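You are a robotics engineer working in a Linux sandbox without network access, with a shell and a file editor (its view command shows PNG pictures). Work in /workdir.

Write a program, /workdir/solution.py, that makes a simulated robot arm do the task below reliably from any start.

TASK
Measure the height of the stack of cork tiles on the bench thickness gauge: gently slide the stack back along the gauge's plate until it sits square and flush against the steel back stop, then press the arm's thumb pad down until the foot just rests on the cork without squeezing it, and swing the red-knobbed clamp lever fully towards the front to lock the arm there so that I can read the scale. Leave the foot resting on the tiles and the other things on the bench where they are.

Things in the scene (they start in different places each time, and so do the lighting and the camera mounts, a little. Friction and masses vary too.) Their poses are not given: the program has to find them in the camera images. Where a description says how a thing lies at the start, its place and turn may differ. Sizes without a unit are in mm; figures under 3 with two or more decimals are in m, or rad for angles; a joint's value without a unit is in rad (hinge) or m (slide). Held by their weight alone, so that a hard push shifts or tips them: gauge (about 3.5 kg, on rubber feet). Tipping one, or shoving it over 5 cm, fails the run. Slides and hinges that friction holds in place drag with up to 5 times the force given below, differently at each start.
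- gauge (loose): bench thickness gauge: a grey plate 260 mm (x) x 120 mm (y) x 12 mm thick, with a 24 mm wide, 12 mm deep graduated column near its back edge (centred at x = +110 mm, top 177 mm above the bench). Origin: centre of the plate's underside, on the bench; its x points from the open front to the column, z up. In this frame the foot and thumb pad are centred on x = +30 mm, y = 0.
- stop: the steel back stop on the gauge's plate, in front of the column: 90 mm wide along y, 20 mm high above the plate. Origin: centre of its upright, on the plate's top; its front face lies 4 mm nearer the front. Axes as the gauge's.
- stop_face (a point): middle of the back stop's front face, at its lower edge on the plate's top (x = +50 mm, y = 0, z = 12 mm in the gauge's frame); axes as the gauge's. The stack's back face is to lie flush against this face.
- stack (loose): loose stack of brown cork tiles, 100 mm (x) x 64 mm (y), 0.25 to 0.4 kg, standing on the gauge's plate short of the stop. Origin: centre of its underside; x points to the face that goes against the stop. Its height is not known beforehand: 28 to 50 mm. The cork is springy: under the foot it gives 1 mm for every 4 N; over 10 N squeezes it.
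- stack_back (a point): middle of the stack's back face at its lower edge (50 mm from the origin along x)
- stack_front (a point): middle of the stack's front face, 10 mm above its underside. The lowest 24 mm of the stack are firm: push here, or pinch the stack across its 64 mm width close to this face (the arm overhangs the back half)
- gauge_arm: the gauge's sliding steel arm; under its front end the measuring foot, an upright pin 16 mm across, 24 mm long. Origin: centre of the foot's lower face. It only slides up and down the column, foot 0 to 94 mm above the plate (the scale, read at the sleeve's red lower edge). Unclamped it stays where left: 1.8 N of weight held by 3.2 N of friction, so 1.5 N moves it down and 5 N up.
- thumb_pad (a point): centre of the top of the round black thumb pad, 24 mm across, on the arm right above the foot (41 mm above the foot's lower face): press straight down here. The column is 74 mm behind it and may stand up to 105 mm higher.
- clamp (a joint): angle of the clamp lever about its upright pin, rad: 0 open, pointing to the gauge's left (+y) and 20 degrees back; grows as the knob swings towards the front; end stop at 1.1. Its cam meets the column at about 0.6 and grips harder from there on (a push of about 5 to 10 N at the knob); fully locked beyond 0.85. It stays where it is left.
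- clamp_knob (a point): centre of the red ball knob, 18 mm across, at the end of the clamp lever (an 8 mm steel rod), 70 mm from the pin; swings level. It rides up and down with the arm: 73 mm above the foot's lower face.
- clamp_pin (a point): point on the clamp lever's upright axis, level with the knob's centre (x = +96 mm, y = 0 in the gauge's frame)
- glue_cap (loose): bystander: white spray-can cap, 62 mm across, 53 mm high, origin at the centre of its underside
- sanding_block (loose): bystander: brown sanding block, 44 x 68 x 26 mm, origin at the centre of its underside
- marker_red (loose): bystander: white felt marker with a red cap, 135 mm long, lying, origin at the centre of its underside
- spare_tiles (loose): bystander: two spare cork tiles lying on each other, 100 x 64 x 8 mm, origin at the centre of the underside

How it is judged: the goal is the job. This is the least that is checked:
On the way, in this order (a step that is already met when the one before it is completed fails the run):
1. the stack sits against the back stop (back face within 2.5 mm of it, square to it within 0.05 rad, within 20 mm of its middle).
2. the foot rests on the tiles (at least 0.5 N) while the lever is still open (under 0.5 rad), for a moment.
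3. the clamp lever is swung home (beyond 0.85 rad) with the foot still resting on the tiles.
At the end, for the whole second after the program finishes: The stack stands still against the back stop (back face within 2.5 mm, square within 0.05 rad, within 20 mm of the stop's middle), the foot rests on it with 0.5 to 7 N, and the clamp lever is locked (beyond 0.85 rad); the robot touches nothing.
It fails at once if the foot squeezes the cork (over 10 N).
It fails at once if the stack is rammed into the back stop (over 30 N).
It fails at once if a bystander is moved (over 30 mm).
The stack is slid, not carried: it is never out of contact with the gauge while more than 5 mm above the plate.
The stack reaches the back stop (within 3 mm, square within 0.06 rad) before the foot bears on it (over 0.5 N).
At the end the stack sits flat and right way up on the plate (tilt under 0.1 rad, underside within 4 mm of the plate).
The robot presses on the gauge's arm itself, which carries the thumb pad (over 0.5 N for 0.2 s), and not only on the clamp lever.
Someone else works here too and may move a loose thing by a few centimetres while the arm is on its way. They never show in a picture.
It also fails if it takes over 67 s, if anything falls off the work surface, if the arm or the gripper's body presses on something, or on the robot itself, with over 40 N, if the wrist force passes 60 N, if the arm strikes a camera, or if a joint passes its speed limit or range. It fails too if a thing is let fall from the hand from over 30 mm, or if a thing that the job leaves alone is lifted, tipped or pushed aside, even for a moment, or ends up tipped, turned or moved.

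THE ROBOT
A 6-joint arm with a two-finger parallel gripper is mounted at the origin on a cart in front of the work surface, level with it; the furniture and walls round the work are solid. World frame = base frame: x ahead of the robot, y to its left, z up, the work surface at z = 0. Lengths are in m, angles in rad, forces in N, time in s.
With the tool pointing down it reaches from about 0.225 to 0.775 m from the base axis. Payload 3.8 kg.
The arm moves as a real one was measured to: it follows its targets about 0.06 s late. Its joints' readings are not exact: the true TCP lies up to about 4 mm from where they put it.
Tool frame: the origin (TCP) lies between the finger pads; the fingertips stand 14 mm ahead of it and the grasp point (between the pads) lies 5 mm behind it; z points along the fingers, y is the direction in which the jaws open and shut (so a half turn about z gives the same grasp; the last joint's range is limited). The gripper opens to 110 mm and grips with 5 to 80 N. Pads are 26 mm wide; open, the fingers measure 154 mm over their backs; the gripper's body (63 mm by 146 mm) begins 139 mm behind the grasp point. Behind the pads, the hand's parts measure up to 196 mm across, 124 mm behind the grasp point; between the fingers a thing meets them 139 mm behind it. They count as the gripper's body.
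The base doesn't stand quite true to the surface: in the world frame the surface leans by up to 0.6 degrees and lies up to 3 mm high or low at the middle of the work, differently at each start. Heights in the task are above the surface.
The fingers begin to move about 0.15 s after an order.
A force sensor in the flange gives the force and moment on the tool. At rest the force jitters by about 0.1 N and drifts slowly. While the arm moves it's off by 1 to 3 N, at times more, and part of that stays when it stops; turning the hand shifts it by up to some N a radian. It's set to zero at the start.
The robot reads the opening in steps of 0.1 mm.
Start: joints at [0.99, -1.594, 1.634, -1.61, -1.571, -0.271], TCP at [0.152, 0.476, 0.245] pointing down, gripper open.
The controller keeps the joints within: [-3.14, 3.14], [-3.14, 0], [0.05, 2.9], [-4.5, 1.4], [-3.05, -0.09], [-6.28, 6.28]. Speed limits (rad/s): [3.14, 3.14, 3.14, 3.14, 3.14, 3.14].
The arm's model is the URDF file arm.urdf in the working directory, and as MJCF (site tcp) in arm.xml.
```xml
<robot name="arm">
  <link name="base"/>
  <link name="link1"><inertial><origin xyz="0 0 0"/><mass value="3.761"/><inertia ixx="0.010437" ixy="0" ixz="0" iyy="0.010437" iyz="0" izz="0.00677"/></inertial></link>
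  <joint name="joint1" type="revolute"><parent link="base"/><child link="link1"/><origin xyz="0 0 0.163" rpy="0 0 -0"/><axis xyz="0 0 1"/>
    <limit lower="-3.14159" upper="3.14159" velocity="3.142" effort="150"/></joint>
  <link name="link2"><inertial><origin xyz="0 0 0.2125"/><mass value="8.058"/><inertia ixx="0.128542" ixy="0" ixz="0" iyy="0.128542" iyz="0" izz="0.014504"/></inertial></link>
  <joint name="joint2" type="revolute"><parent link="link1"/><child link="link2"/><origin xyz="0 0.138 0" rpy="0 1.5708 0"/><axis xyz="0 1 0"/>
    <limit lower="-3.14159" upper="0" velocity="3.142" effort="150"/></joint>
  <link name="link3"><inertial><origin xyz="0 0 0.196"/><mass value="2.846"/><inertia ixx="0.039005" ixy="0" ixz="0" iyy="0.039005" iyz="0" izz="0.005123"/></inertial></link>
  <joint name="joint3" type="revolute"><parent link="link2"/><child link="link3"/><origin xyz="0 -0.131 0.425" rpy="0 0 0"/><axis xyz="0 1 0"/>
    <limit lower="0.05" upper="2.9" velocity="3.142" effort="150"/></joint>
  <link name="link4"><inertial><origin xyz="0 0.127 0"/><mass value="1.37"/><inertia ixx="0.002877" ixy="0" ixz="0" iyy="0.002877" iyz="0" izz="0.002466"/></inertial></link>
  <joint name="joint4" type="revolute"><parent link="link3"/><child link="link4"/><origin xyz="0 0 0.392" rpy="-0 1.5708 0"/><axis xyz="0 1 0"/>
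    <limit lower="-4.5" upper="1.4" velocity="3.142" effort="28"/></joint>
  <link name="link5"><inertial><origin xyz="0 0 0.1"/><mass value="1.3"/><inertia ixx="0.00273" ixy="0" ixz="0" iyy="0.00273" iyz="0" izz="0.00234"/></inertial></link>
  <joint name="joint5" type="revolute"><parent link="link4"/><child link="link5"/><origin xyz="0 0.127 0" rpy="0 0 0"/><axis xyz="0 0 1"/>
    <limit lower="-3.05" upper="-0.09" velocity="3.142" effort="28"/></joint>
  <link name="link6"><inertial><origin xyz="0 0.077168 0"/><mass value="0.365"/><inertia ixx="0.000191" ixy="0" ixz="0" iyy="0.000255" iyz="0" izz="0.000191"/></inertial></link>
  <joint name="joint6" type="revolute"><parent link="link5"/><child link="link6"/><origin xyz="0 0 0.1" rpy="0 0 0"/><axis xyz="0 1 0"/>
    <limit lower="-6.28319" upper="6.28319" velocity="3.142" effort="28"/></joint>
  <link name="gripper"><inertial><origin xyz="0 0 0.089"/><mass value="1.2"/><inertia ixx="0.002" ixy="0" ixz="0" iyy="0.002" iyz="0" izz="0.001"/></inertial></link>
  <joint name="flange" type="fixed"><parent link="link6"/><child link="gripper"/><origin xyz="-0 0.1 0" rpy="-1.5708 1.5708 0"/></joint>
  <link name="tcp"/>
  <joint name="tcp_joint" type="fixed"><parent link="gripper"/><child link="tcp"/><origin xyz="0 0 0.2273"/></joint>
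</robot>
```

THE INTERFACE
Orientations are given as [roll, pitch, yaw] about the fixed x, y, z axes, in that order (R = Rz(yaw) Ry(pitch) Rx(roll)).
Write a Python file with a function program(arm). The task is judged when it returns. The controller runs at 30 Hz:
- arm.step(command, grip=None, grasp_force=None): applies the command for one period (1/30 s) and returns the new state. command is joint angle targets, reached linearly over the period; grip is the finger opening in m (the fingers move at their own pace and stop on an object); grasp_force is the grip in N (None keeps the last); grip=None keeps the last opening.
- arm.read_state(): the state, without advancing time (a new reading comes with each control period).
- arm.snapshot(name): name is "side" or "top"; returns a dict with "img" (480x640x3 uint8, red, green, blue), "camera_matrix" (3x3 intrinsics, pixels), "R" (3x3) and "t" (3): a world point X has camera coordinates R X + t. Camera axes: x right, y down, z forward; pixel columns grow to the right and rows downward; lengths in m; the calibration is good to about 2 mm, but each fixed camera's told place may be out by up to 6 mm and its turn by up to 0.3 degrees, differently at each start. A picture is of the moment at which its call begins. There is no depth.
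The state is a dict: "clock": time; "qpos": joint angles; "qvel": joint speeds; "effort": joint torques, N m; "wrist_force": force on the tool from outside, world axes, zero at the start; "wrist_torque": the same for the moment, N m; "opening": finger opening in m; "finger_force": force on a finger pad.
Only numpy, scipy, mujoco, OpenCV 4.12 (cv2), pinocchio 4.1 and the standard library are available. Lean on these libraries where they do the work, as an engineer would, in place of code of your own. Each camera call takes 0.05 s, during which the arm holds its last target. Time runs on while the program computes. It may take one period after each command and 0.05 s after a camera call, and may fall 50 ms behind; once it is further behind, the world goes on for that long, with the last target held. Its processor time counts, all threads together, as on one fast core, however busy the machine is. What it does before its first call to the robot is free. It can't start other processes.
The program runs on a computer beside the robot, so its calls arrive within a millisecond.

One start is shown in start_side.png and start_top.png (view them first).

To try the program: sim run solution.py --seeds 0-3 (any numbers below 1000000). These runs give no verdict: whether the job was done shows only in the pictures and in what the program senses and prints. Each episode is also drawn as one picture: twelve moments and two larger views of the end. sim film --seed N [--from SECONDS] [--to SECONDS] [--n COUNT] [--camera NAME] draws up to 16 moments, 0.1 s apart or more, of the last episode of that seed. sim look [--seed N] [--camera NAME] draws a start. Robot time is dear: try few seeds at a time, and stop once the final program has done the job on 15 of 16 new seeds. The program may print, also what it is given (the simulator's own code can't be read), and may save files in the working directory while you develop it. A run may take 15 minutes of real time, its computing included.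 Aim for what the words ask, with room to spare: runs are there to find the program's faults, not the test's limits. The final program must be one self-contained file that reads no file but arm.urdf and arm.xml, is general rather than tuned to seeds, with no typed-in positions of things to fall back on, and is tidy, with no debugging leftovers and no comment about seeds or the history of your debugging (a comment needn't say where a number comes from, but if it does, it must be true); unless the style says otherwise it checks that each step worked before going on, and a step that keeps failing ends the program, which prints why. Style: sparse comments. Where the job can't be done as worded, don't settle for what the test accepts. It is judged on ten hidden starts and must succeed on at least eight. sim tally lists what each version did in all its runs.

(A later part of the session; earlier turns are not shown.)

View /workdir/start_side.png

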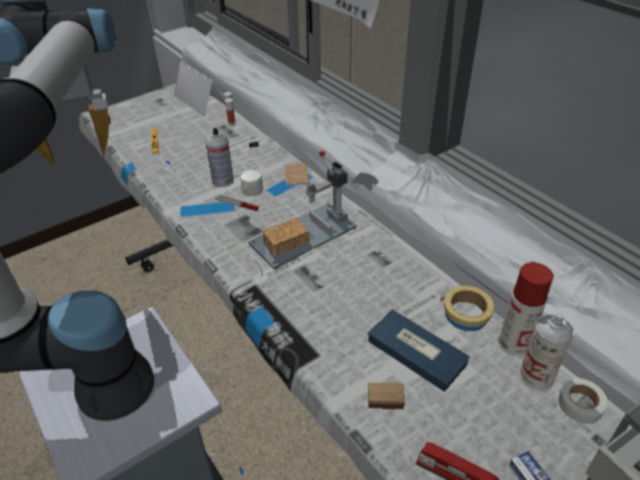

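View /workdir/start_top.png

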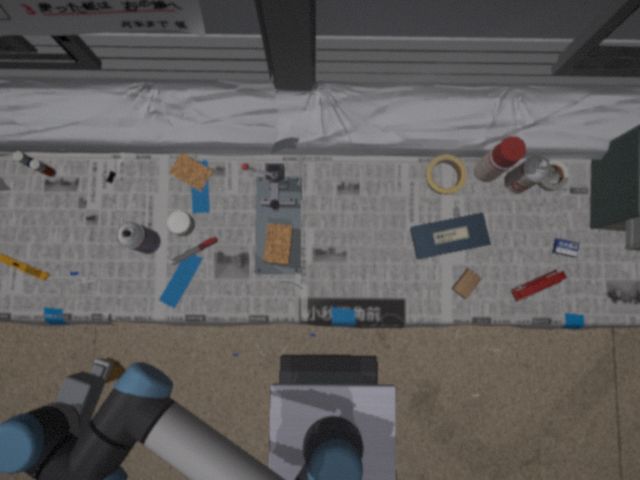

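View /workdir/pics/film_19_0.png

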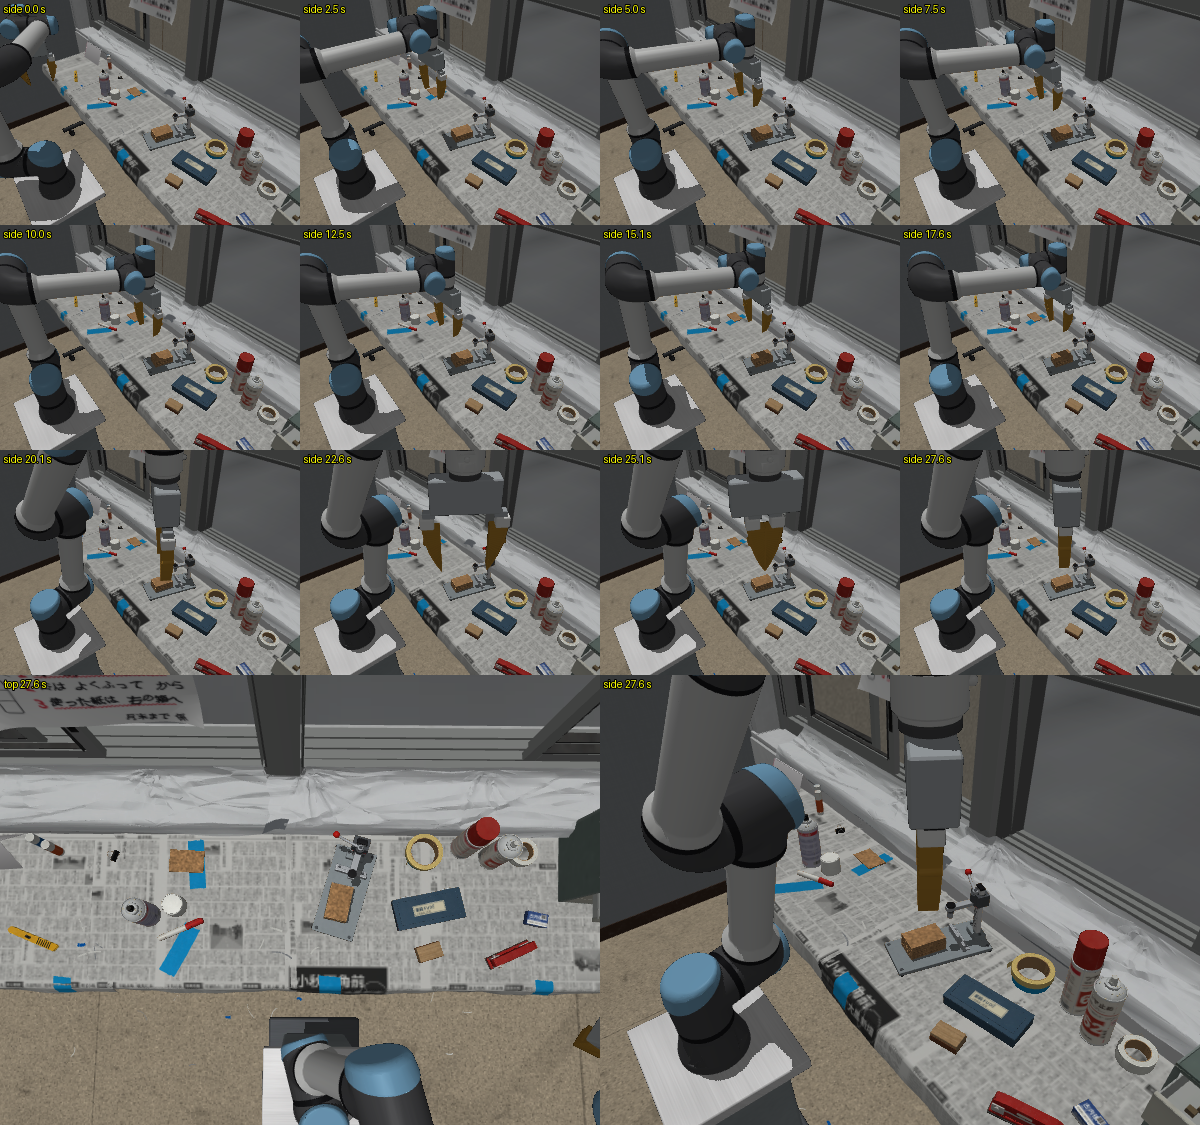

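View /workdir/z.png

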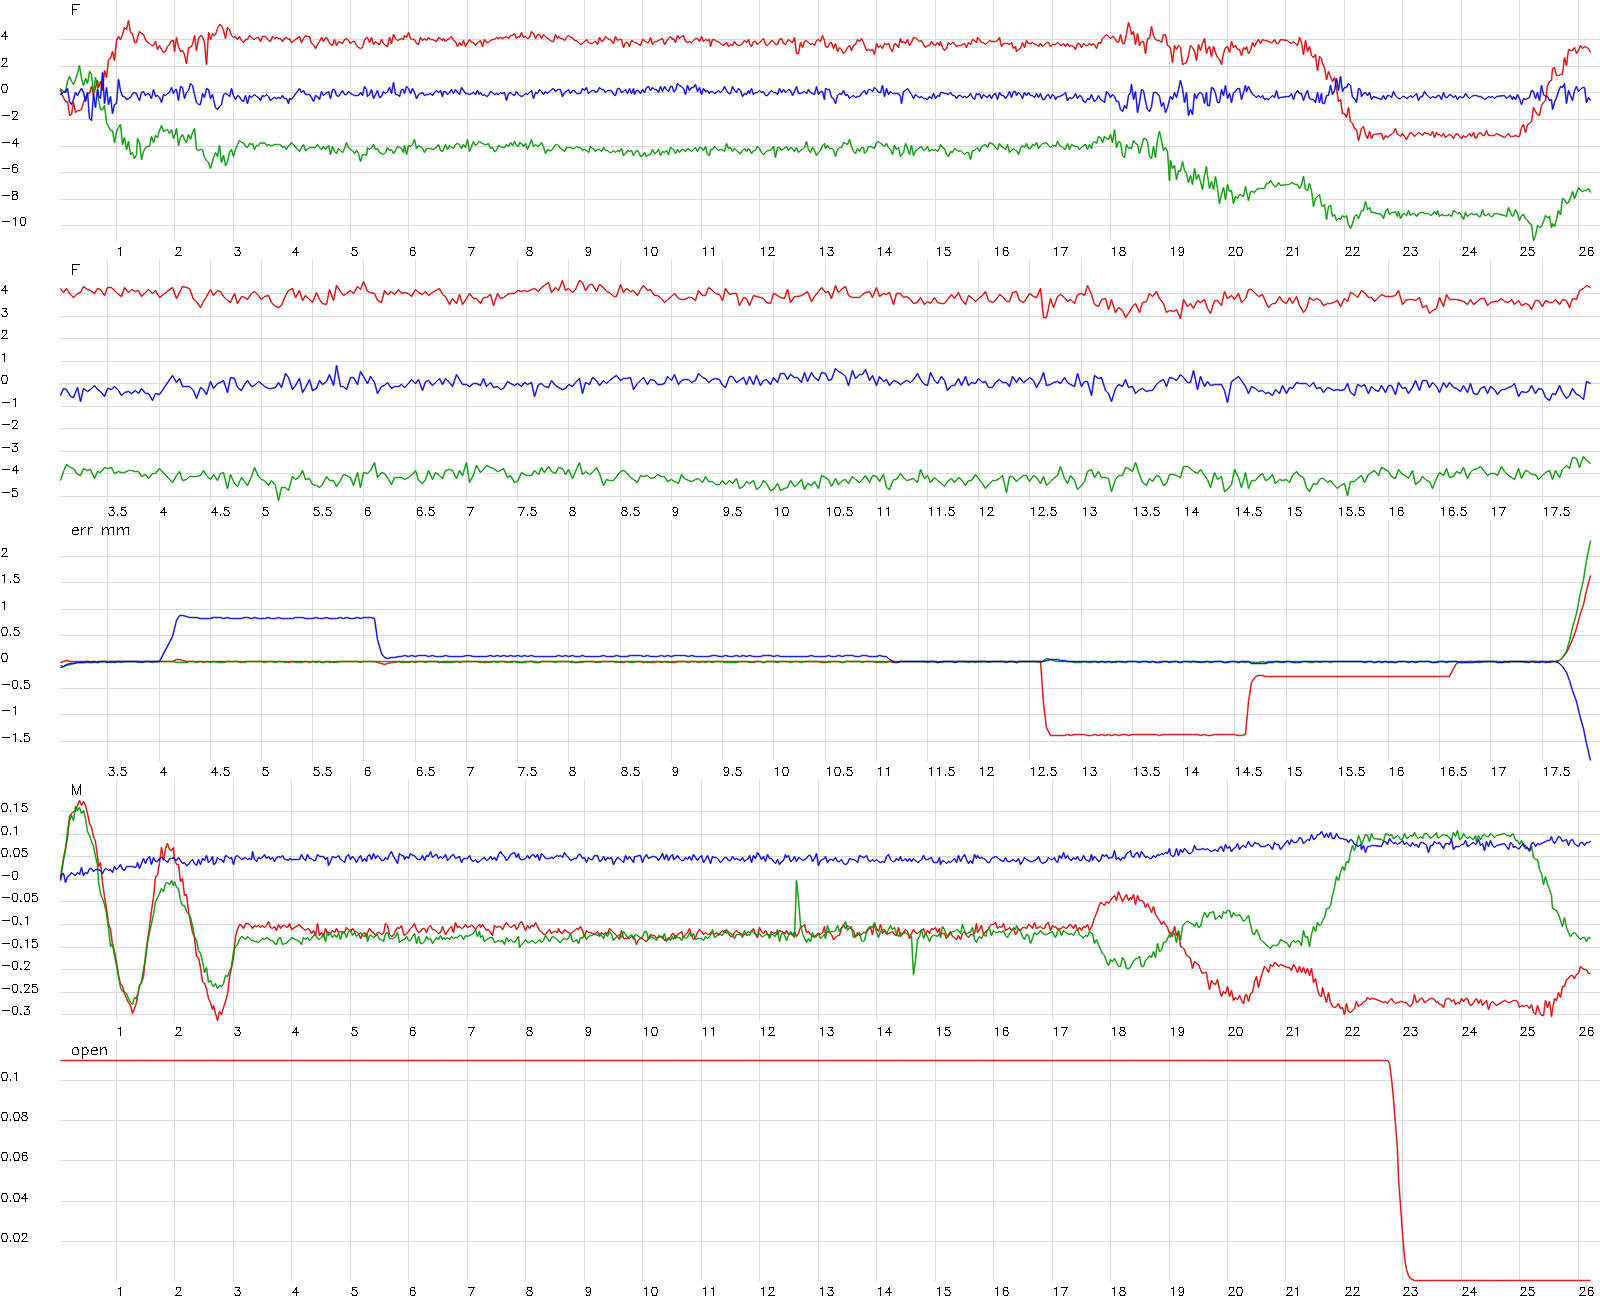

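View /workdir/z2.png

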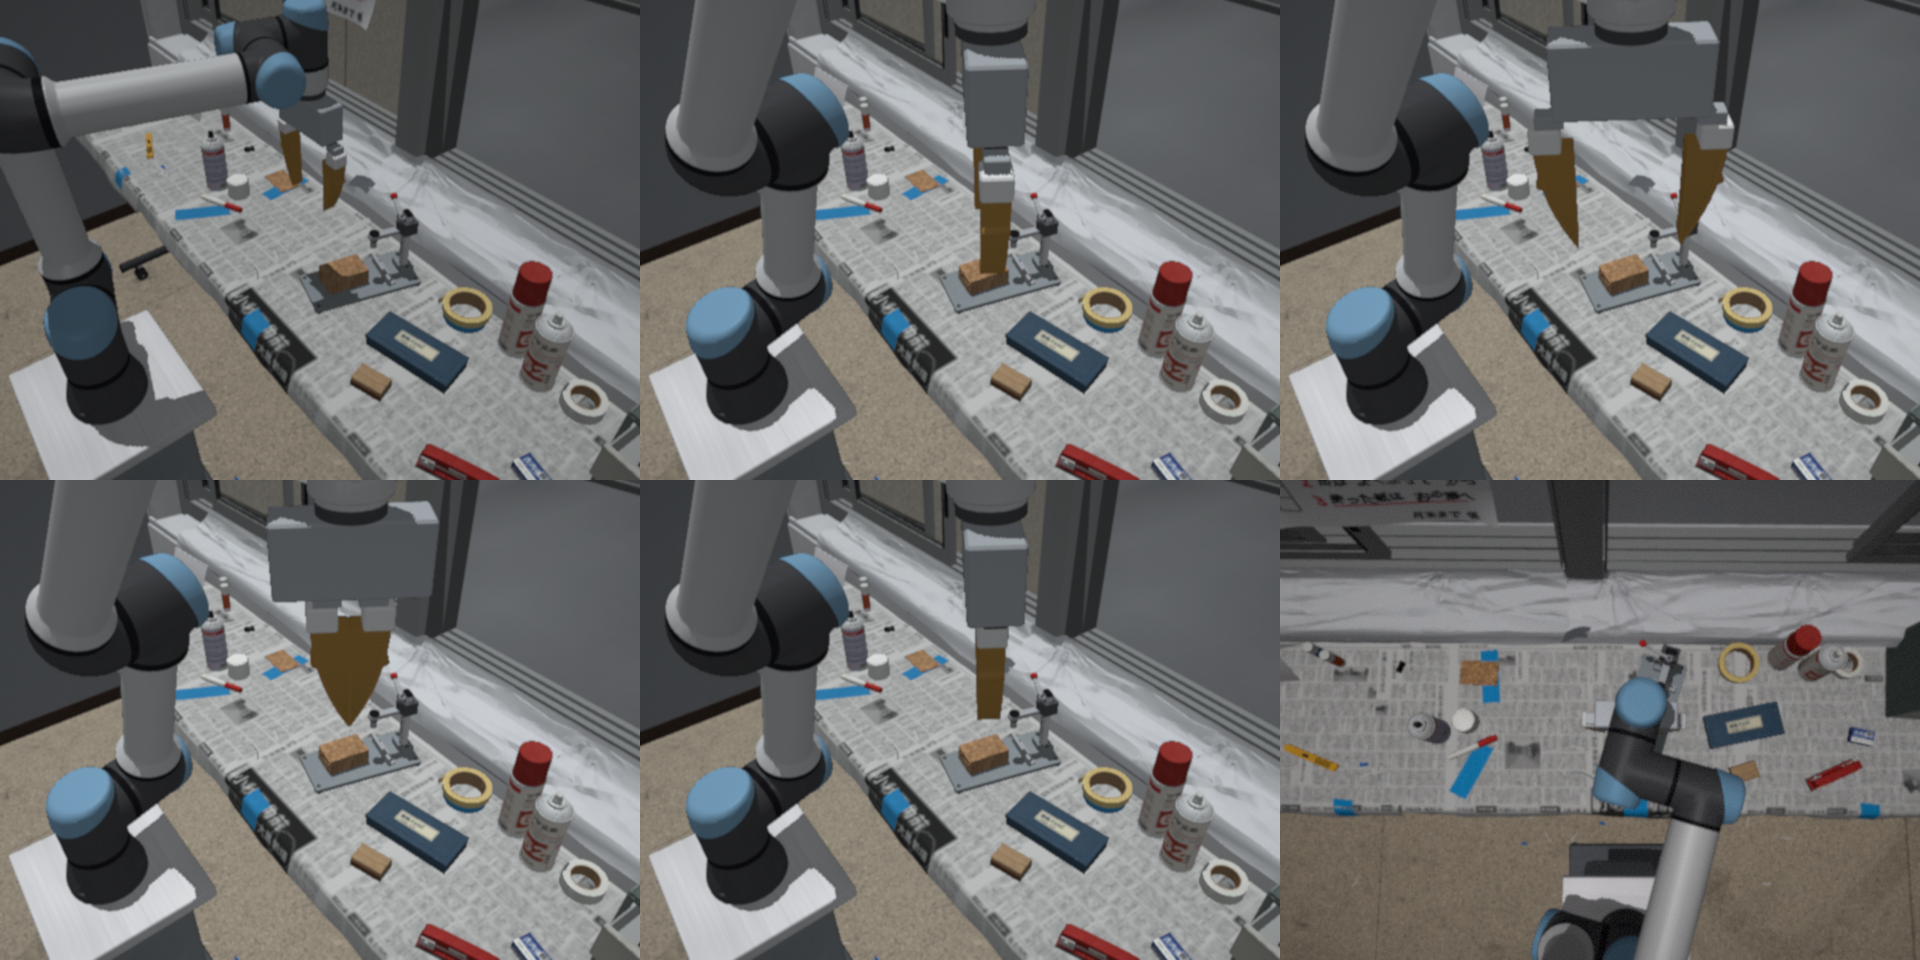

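```bash
cd /workdir; cat > dev/rough.py <<'E'
import numpy as np, cv2, pickle
from scipy.optimize import minimize
from scipy.ndimage import map_coordinates as mc
class V:
    def __init__(s,shots):
        s.img=np.mean([x['img'] for x in shots],0).astype('f4'); x=shots[0]; s.K,s.R,s.t=x['camera_matrix'],x['R'],x['t']; s.c=-s.R.T@s.t
        s.L=np.log(s.img.mean(2)+10)
    def px(s,X):
        y=(X@s.R.T+s.t)@s.K.T; return y[...,:2]/y[...,2:]
    def ray(s,uv):
        d=s.R.T@np.linalg.solve(s.K,[*uv,1]); return d/np.linalg.norm(d)
def reds(v):
    r=v.img@np.float32([1,-2,1]); d=cv2.GaussianBlur(r,(0,0),2)-cv2.GaussianBlur(r,(0,0),5)
    ys,xs=np.nonzero((d==cv2.dilate(d,np.ones((9,9))))&(d>15)); out=[]
    for x,y in zip(xs,ys):
        if min(x,y)<7 or x>630 or y>470: continue
        w=r[y-6:y+7,x-6:x+7]; w=np.clip(w-.4*w.max(),0,None); m=cv2.moments(w); out.append((x-6+m['m10']/m['m00'],y-6+m['m01']/m['m00']))
    return out
def W(p,X):
    c,s=np.cos(p[2]),np.sin(p[2]); return X@np.array([[c,s,0],[-s,c,0],[0,0,1]])+[p[0],p[1],0]
res={}; acc={'top':[], 'side':[]}
for i in range(16):
    d=pickle.load(open('dev/snap_%d.pkl'%i,'rb')); T,S=[V([x[n] for x in d]) for n in('top','side')]
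    best=[]
    for a in reds(T):
        for b in reds(S):
            da,db=T.ray(a),S.ray(b); t=np.linalg.lstsq(np.c_[da,-db],S.c-T.c,rcond=None)[0]; A,B=T.c+t[0]*da,S.c+t[1]*db
            if np.linalg.norm(A-B)<.025 and .1<A[2]<.2 and abs(A[1])<.25: best.append((A,B))
    A,B=best[0]
    out=[]
    for v,n,k in((T,'top',A),(S,'side',B)):
        g=lambda s:cv2.GaussianBlur(v.L,(0,0),s); blob=g(2.5)-g(1)
        bolts=np.array([[x,y,.013] for x in(-.118,.118) for y in(-.048,.048)])
        def sc(p):
            uv=v.px(W(p,bolts)); return np.sqrt(np.clip(mc(blob,uv.T[::-1],order=1),0,.1)+.005).sum()
        c=[]
        for yaw in np.arange(-.45,.45,.015):
            o=k[:2]-W([0,0,yaw],np.array([.12,.066,0]))[:2]
            for dx in np.arange(-.012,.0121,.003):
                for dy in np.arange(-.012,.0121,.003): p=[o[0]+dx,o[1]+dy,yaw]; c.append((sc(p),p))
        p=np.array(max(c)[1]); p=minimize(lambda p:-sc(p),p,method='Nelder-Mead',options=dict(initial_simplex=np.vstack([p,p+np.diag([.002,.002,.01])]),xatol=1e-5)).x
        out.append(p)
        gx,gy=np.meshgrid(np.arange(-.16,.16,.0005),np.arange(.09,-.09,-.0005)); uv=v.px(W(p,np.dstack([gx,gy,gx*0+.012]))).astype('f4')
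        acc[n].append(cv2.remap(v.img,uv[...,0],uv[...,1],cv2.INTER_CUBIC))
    print(i,len(best),A.round(3),(A-B).round(3),out[0].round(3),(out[1]-out[0]).round(3))
for n in acc:
    a=acc[n]; ims=[np.median(a,0)]+a[:8]
    cv2.imwrite('z%s.png'%n,np.clip(np.vstack([np.hstack(ims[i*3:i*3+3]) for i in range(3)])*1.4,0,255)[...,::-1])
E
python3 dev/rough.py
```

View /workdir/ztop.png

View /workdir/zside.png

```text
0 1 [ 0.712 -0.033  0.174] [ 0.007 -0.005  0.002] [ 0.586 -0.066 -0.291] [-0.009  0.001 -0.009]
1 1 [0.664 0.222 0.147] [-0.009  0.005 -0.001] [0.572 0.127 0.27 ] [ 0.004 -0.017 -0.02 ]
2 1 [0.721 0.003 0.178] [ 0.003 -0.002  0.001] [ 0.598 -0.034 -0.246] [-0.002 -0.    -0.058]
3 1 [0.634 0.035 0.159] [ 0. -0.  0.] [ 0.524 -0.038  0.06 ] [-0.  0.  0.]
4 1 [0.653 0.177 0.169] [-0.002  0.001 -0.   ] [ 0.531  0.137 -0.254] [ 0.051 -0.059  0.573]
5 1 [0.657 0.065 0.183] [ 0.001 -0.001  0.   ] [ 0.54   0.013 -0.126] [-0.015 -0.008 -0.015]
6 1 [0.653 0.031 0.17 ] [-0.001  0.001 -0.   ] [ 0.53  -0.027 -0.072] [-0.007 -0.008  0.007]
Traceback (most recent call last):
  File "/workdir/dev/rough.py", line 29, in <module>
    A,B=best[0]
        ~~~~^^^
IndexError: list index out of range
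```

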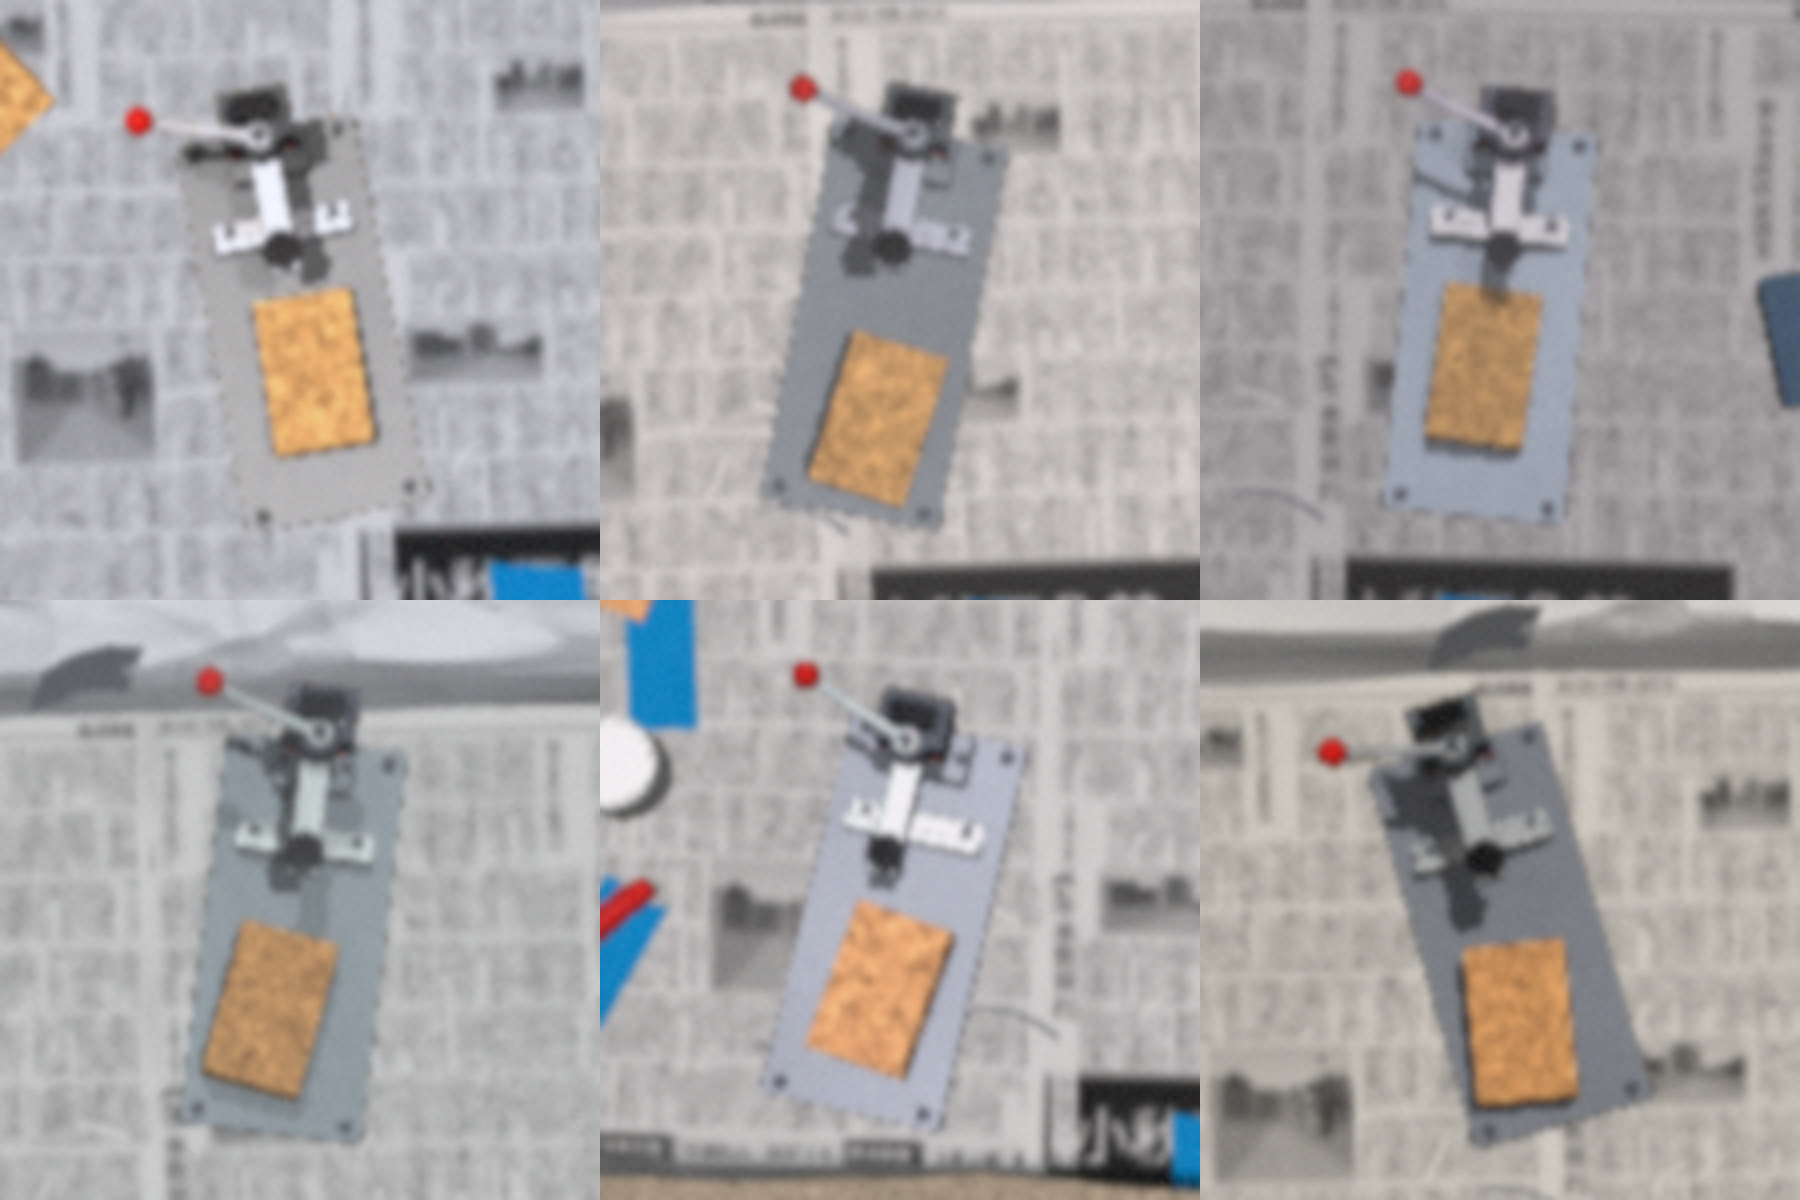

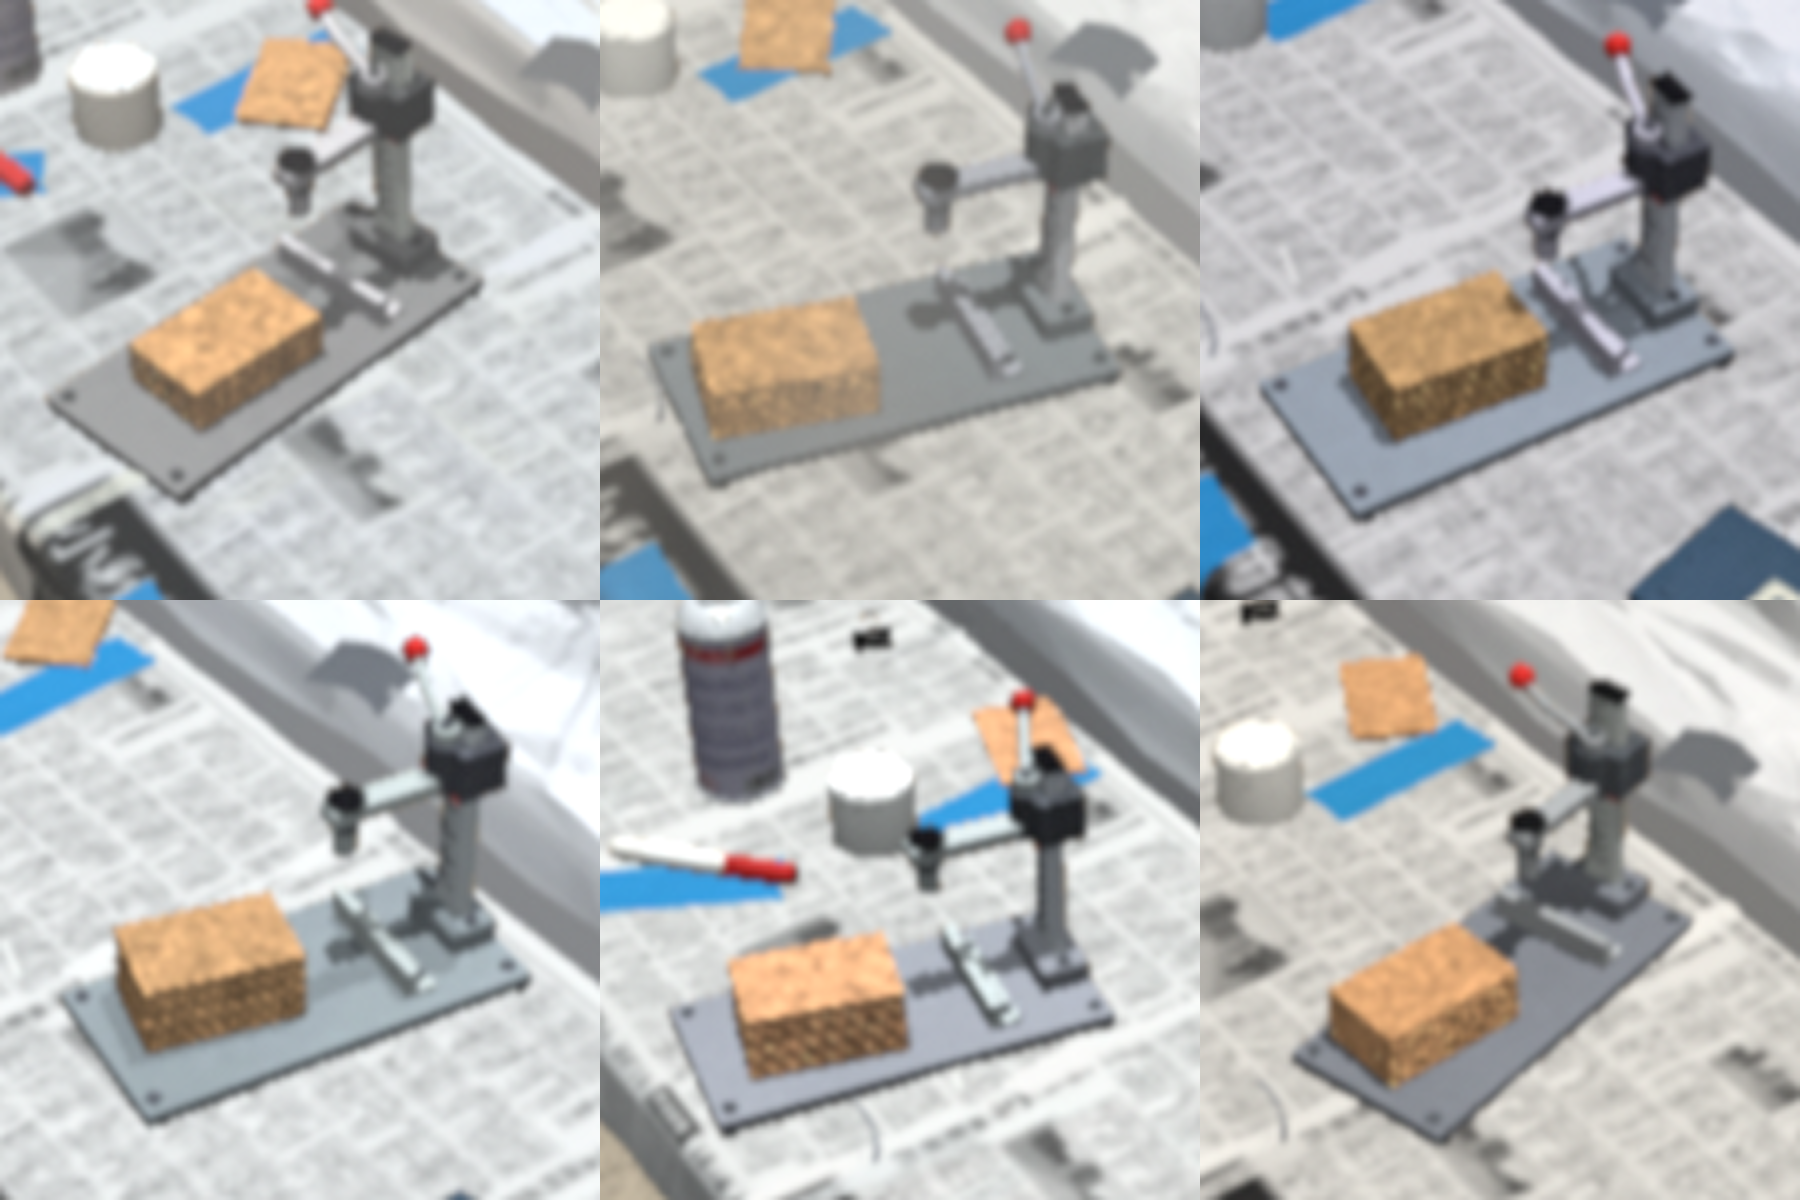

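```bash
cd /workdir; python3 - <<'E'
s=open('dev/rough.py').read()
s=s.replace("abs(A[1])<.25","abs(A[1])<.32")
s=s.replace("""            uv=v.px(W(p,bolts)); return np.sqrt(np.clip(mc(blob,uv.T[::-1],order=1),0,.1)+.005).sum()""",
"""            uv=v.px(W(p,bolts)); r=np.sqrt(np.clip(mc(blob,uv.T[::-1],order=1),0,.1)+.005).sum()
            if n=='side':
                for a,b in (([-.13,.055,.009],[-.13,-.055,.009]),([-.125,-.06,.009],[.125,-.06,.009])):
                    r+=8*mc(blob,v.px(W(p,np.linspace(a,b,30))).T[::-1],order=1).mean()
            return r""")
open('dev/rough.py','w').write(s)
E
python3 dev/rough.py
```

View /workdir/ztop.png

View /workdir/zside.png

```text
0 1 [ 0.712 -0.033  0.174] [ 0.007 -0.005  0.002] [ 0.586 -0.066 -0.291] [-0.007 -0.001 -0.006]
1 1 [0.664 0.222 0.147] [-0.009  0.005 -0.001] [0.572 0.127 0.27 ] [ 0.006 -0.014 -0.013]
2 1 [0.721 0.003 0.178] [ 0.003 -0.002  0.001] [ 0.598 -0.034 -0.246] [-0.001  0.005  0.012]
3 1 [0.634 0.035 0.159] [ 0. -0.  0.] [ 0.524 -0.038  0.06 ] [-0.001 -0.001 -0.011]
4 1 [0.653 0.177 0.169] [-0.002  0.001 -0.   ] [ 0.531  0.137 -0.254] [ 0.002 -0.002 -0.005]
5 1 [0.657 0.065 0.183] [ 0.001 -0.001  0.   ] [ 0.54   0.013 -0.126] [-0.     0.001 -0.003]
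6 1 [0.653 0.031 0.17 ] [-0.001  0.001 -0.   ] [ 0.53  -0.027 -0.072] [ 0.007  0.008 -0.011]
7 1 [0.646 0.255 0.173] [ 0.005 -0.003  0.001] [ 0.523  0.21  -0.165] [-0.005  0.003  0.003]
8 1 [0.612 0.21  0.161] [-0.004  0.002 -0.   ] [0.508 0.123 0.177] [ 0.    -0.008 -0.011]
9 1 [0.669 0.101 0.164] [ 0.011 -0.007  0.003] [0.566 0.014 0.163] [-0.014  0.002  0.001]
10 1 [0.653 0.1   0.184] [ 0.004 -0.002  0.001] [ 0.533  0.058 -0.207] [ 0.     0.007 -0.015]
11 1 [ 0.653 -0.021  0.178] [-0.006  0.004 -0.002] [ 0.525 -0.056 -0.286] [0.012 0.005 0.   ]
12 1 [0.6   0.238 0.174] [ 0.005 -0.003  0.001] [ 0.472  0.196 -0.197] [-0.009 -0.003  0.012]
13 1 [0.731 0.051 0.173] [ 0.004 -0.003  0.001] [ 0.603  0.001 -0.148] [-0.007 -0.003 -0.004]
14 1 [0.597 0.176 0.16 ] [-0.002  0.001 -0.   ] [0.505 0.083 0.21 ] [-0.003 -0.009  0.015]
15 1 [0.67  0.059 0.17 ] [ 0.001 -0.     0.   ] [ 0.543  0.024 -0.273] [-0.002 -0.009 -0.005]
[ WARN:0@10.643] global loadsave.cpp:1063 imwrite_ Unsupported depth image for selected encoder is fallbacked to CV_8U.
```

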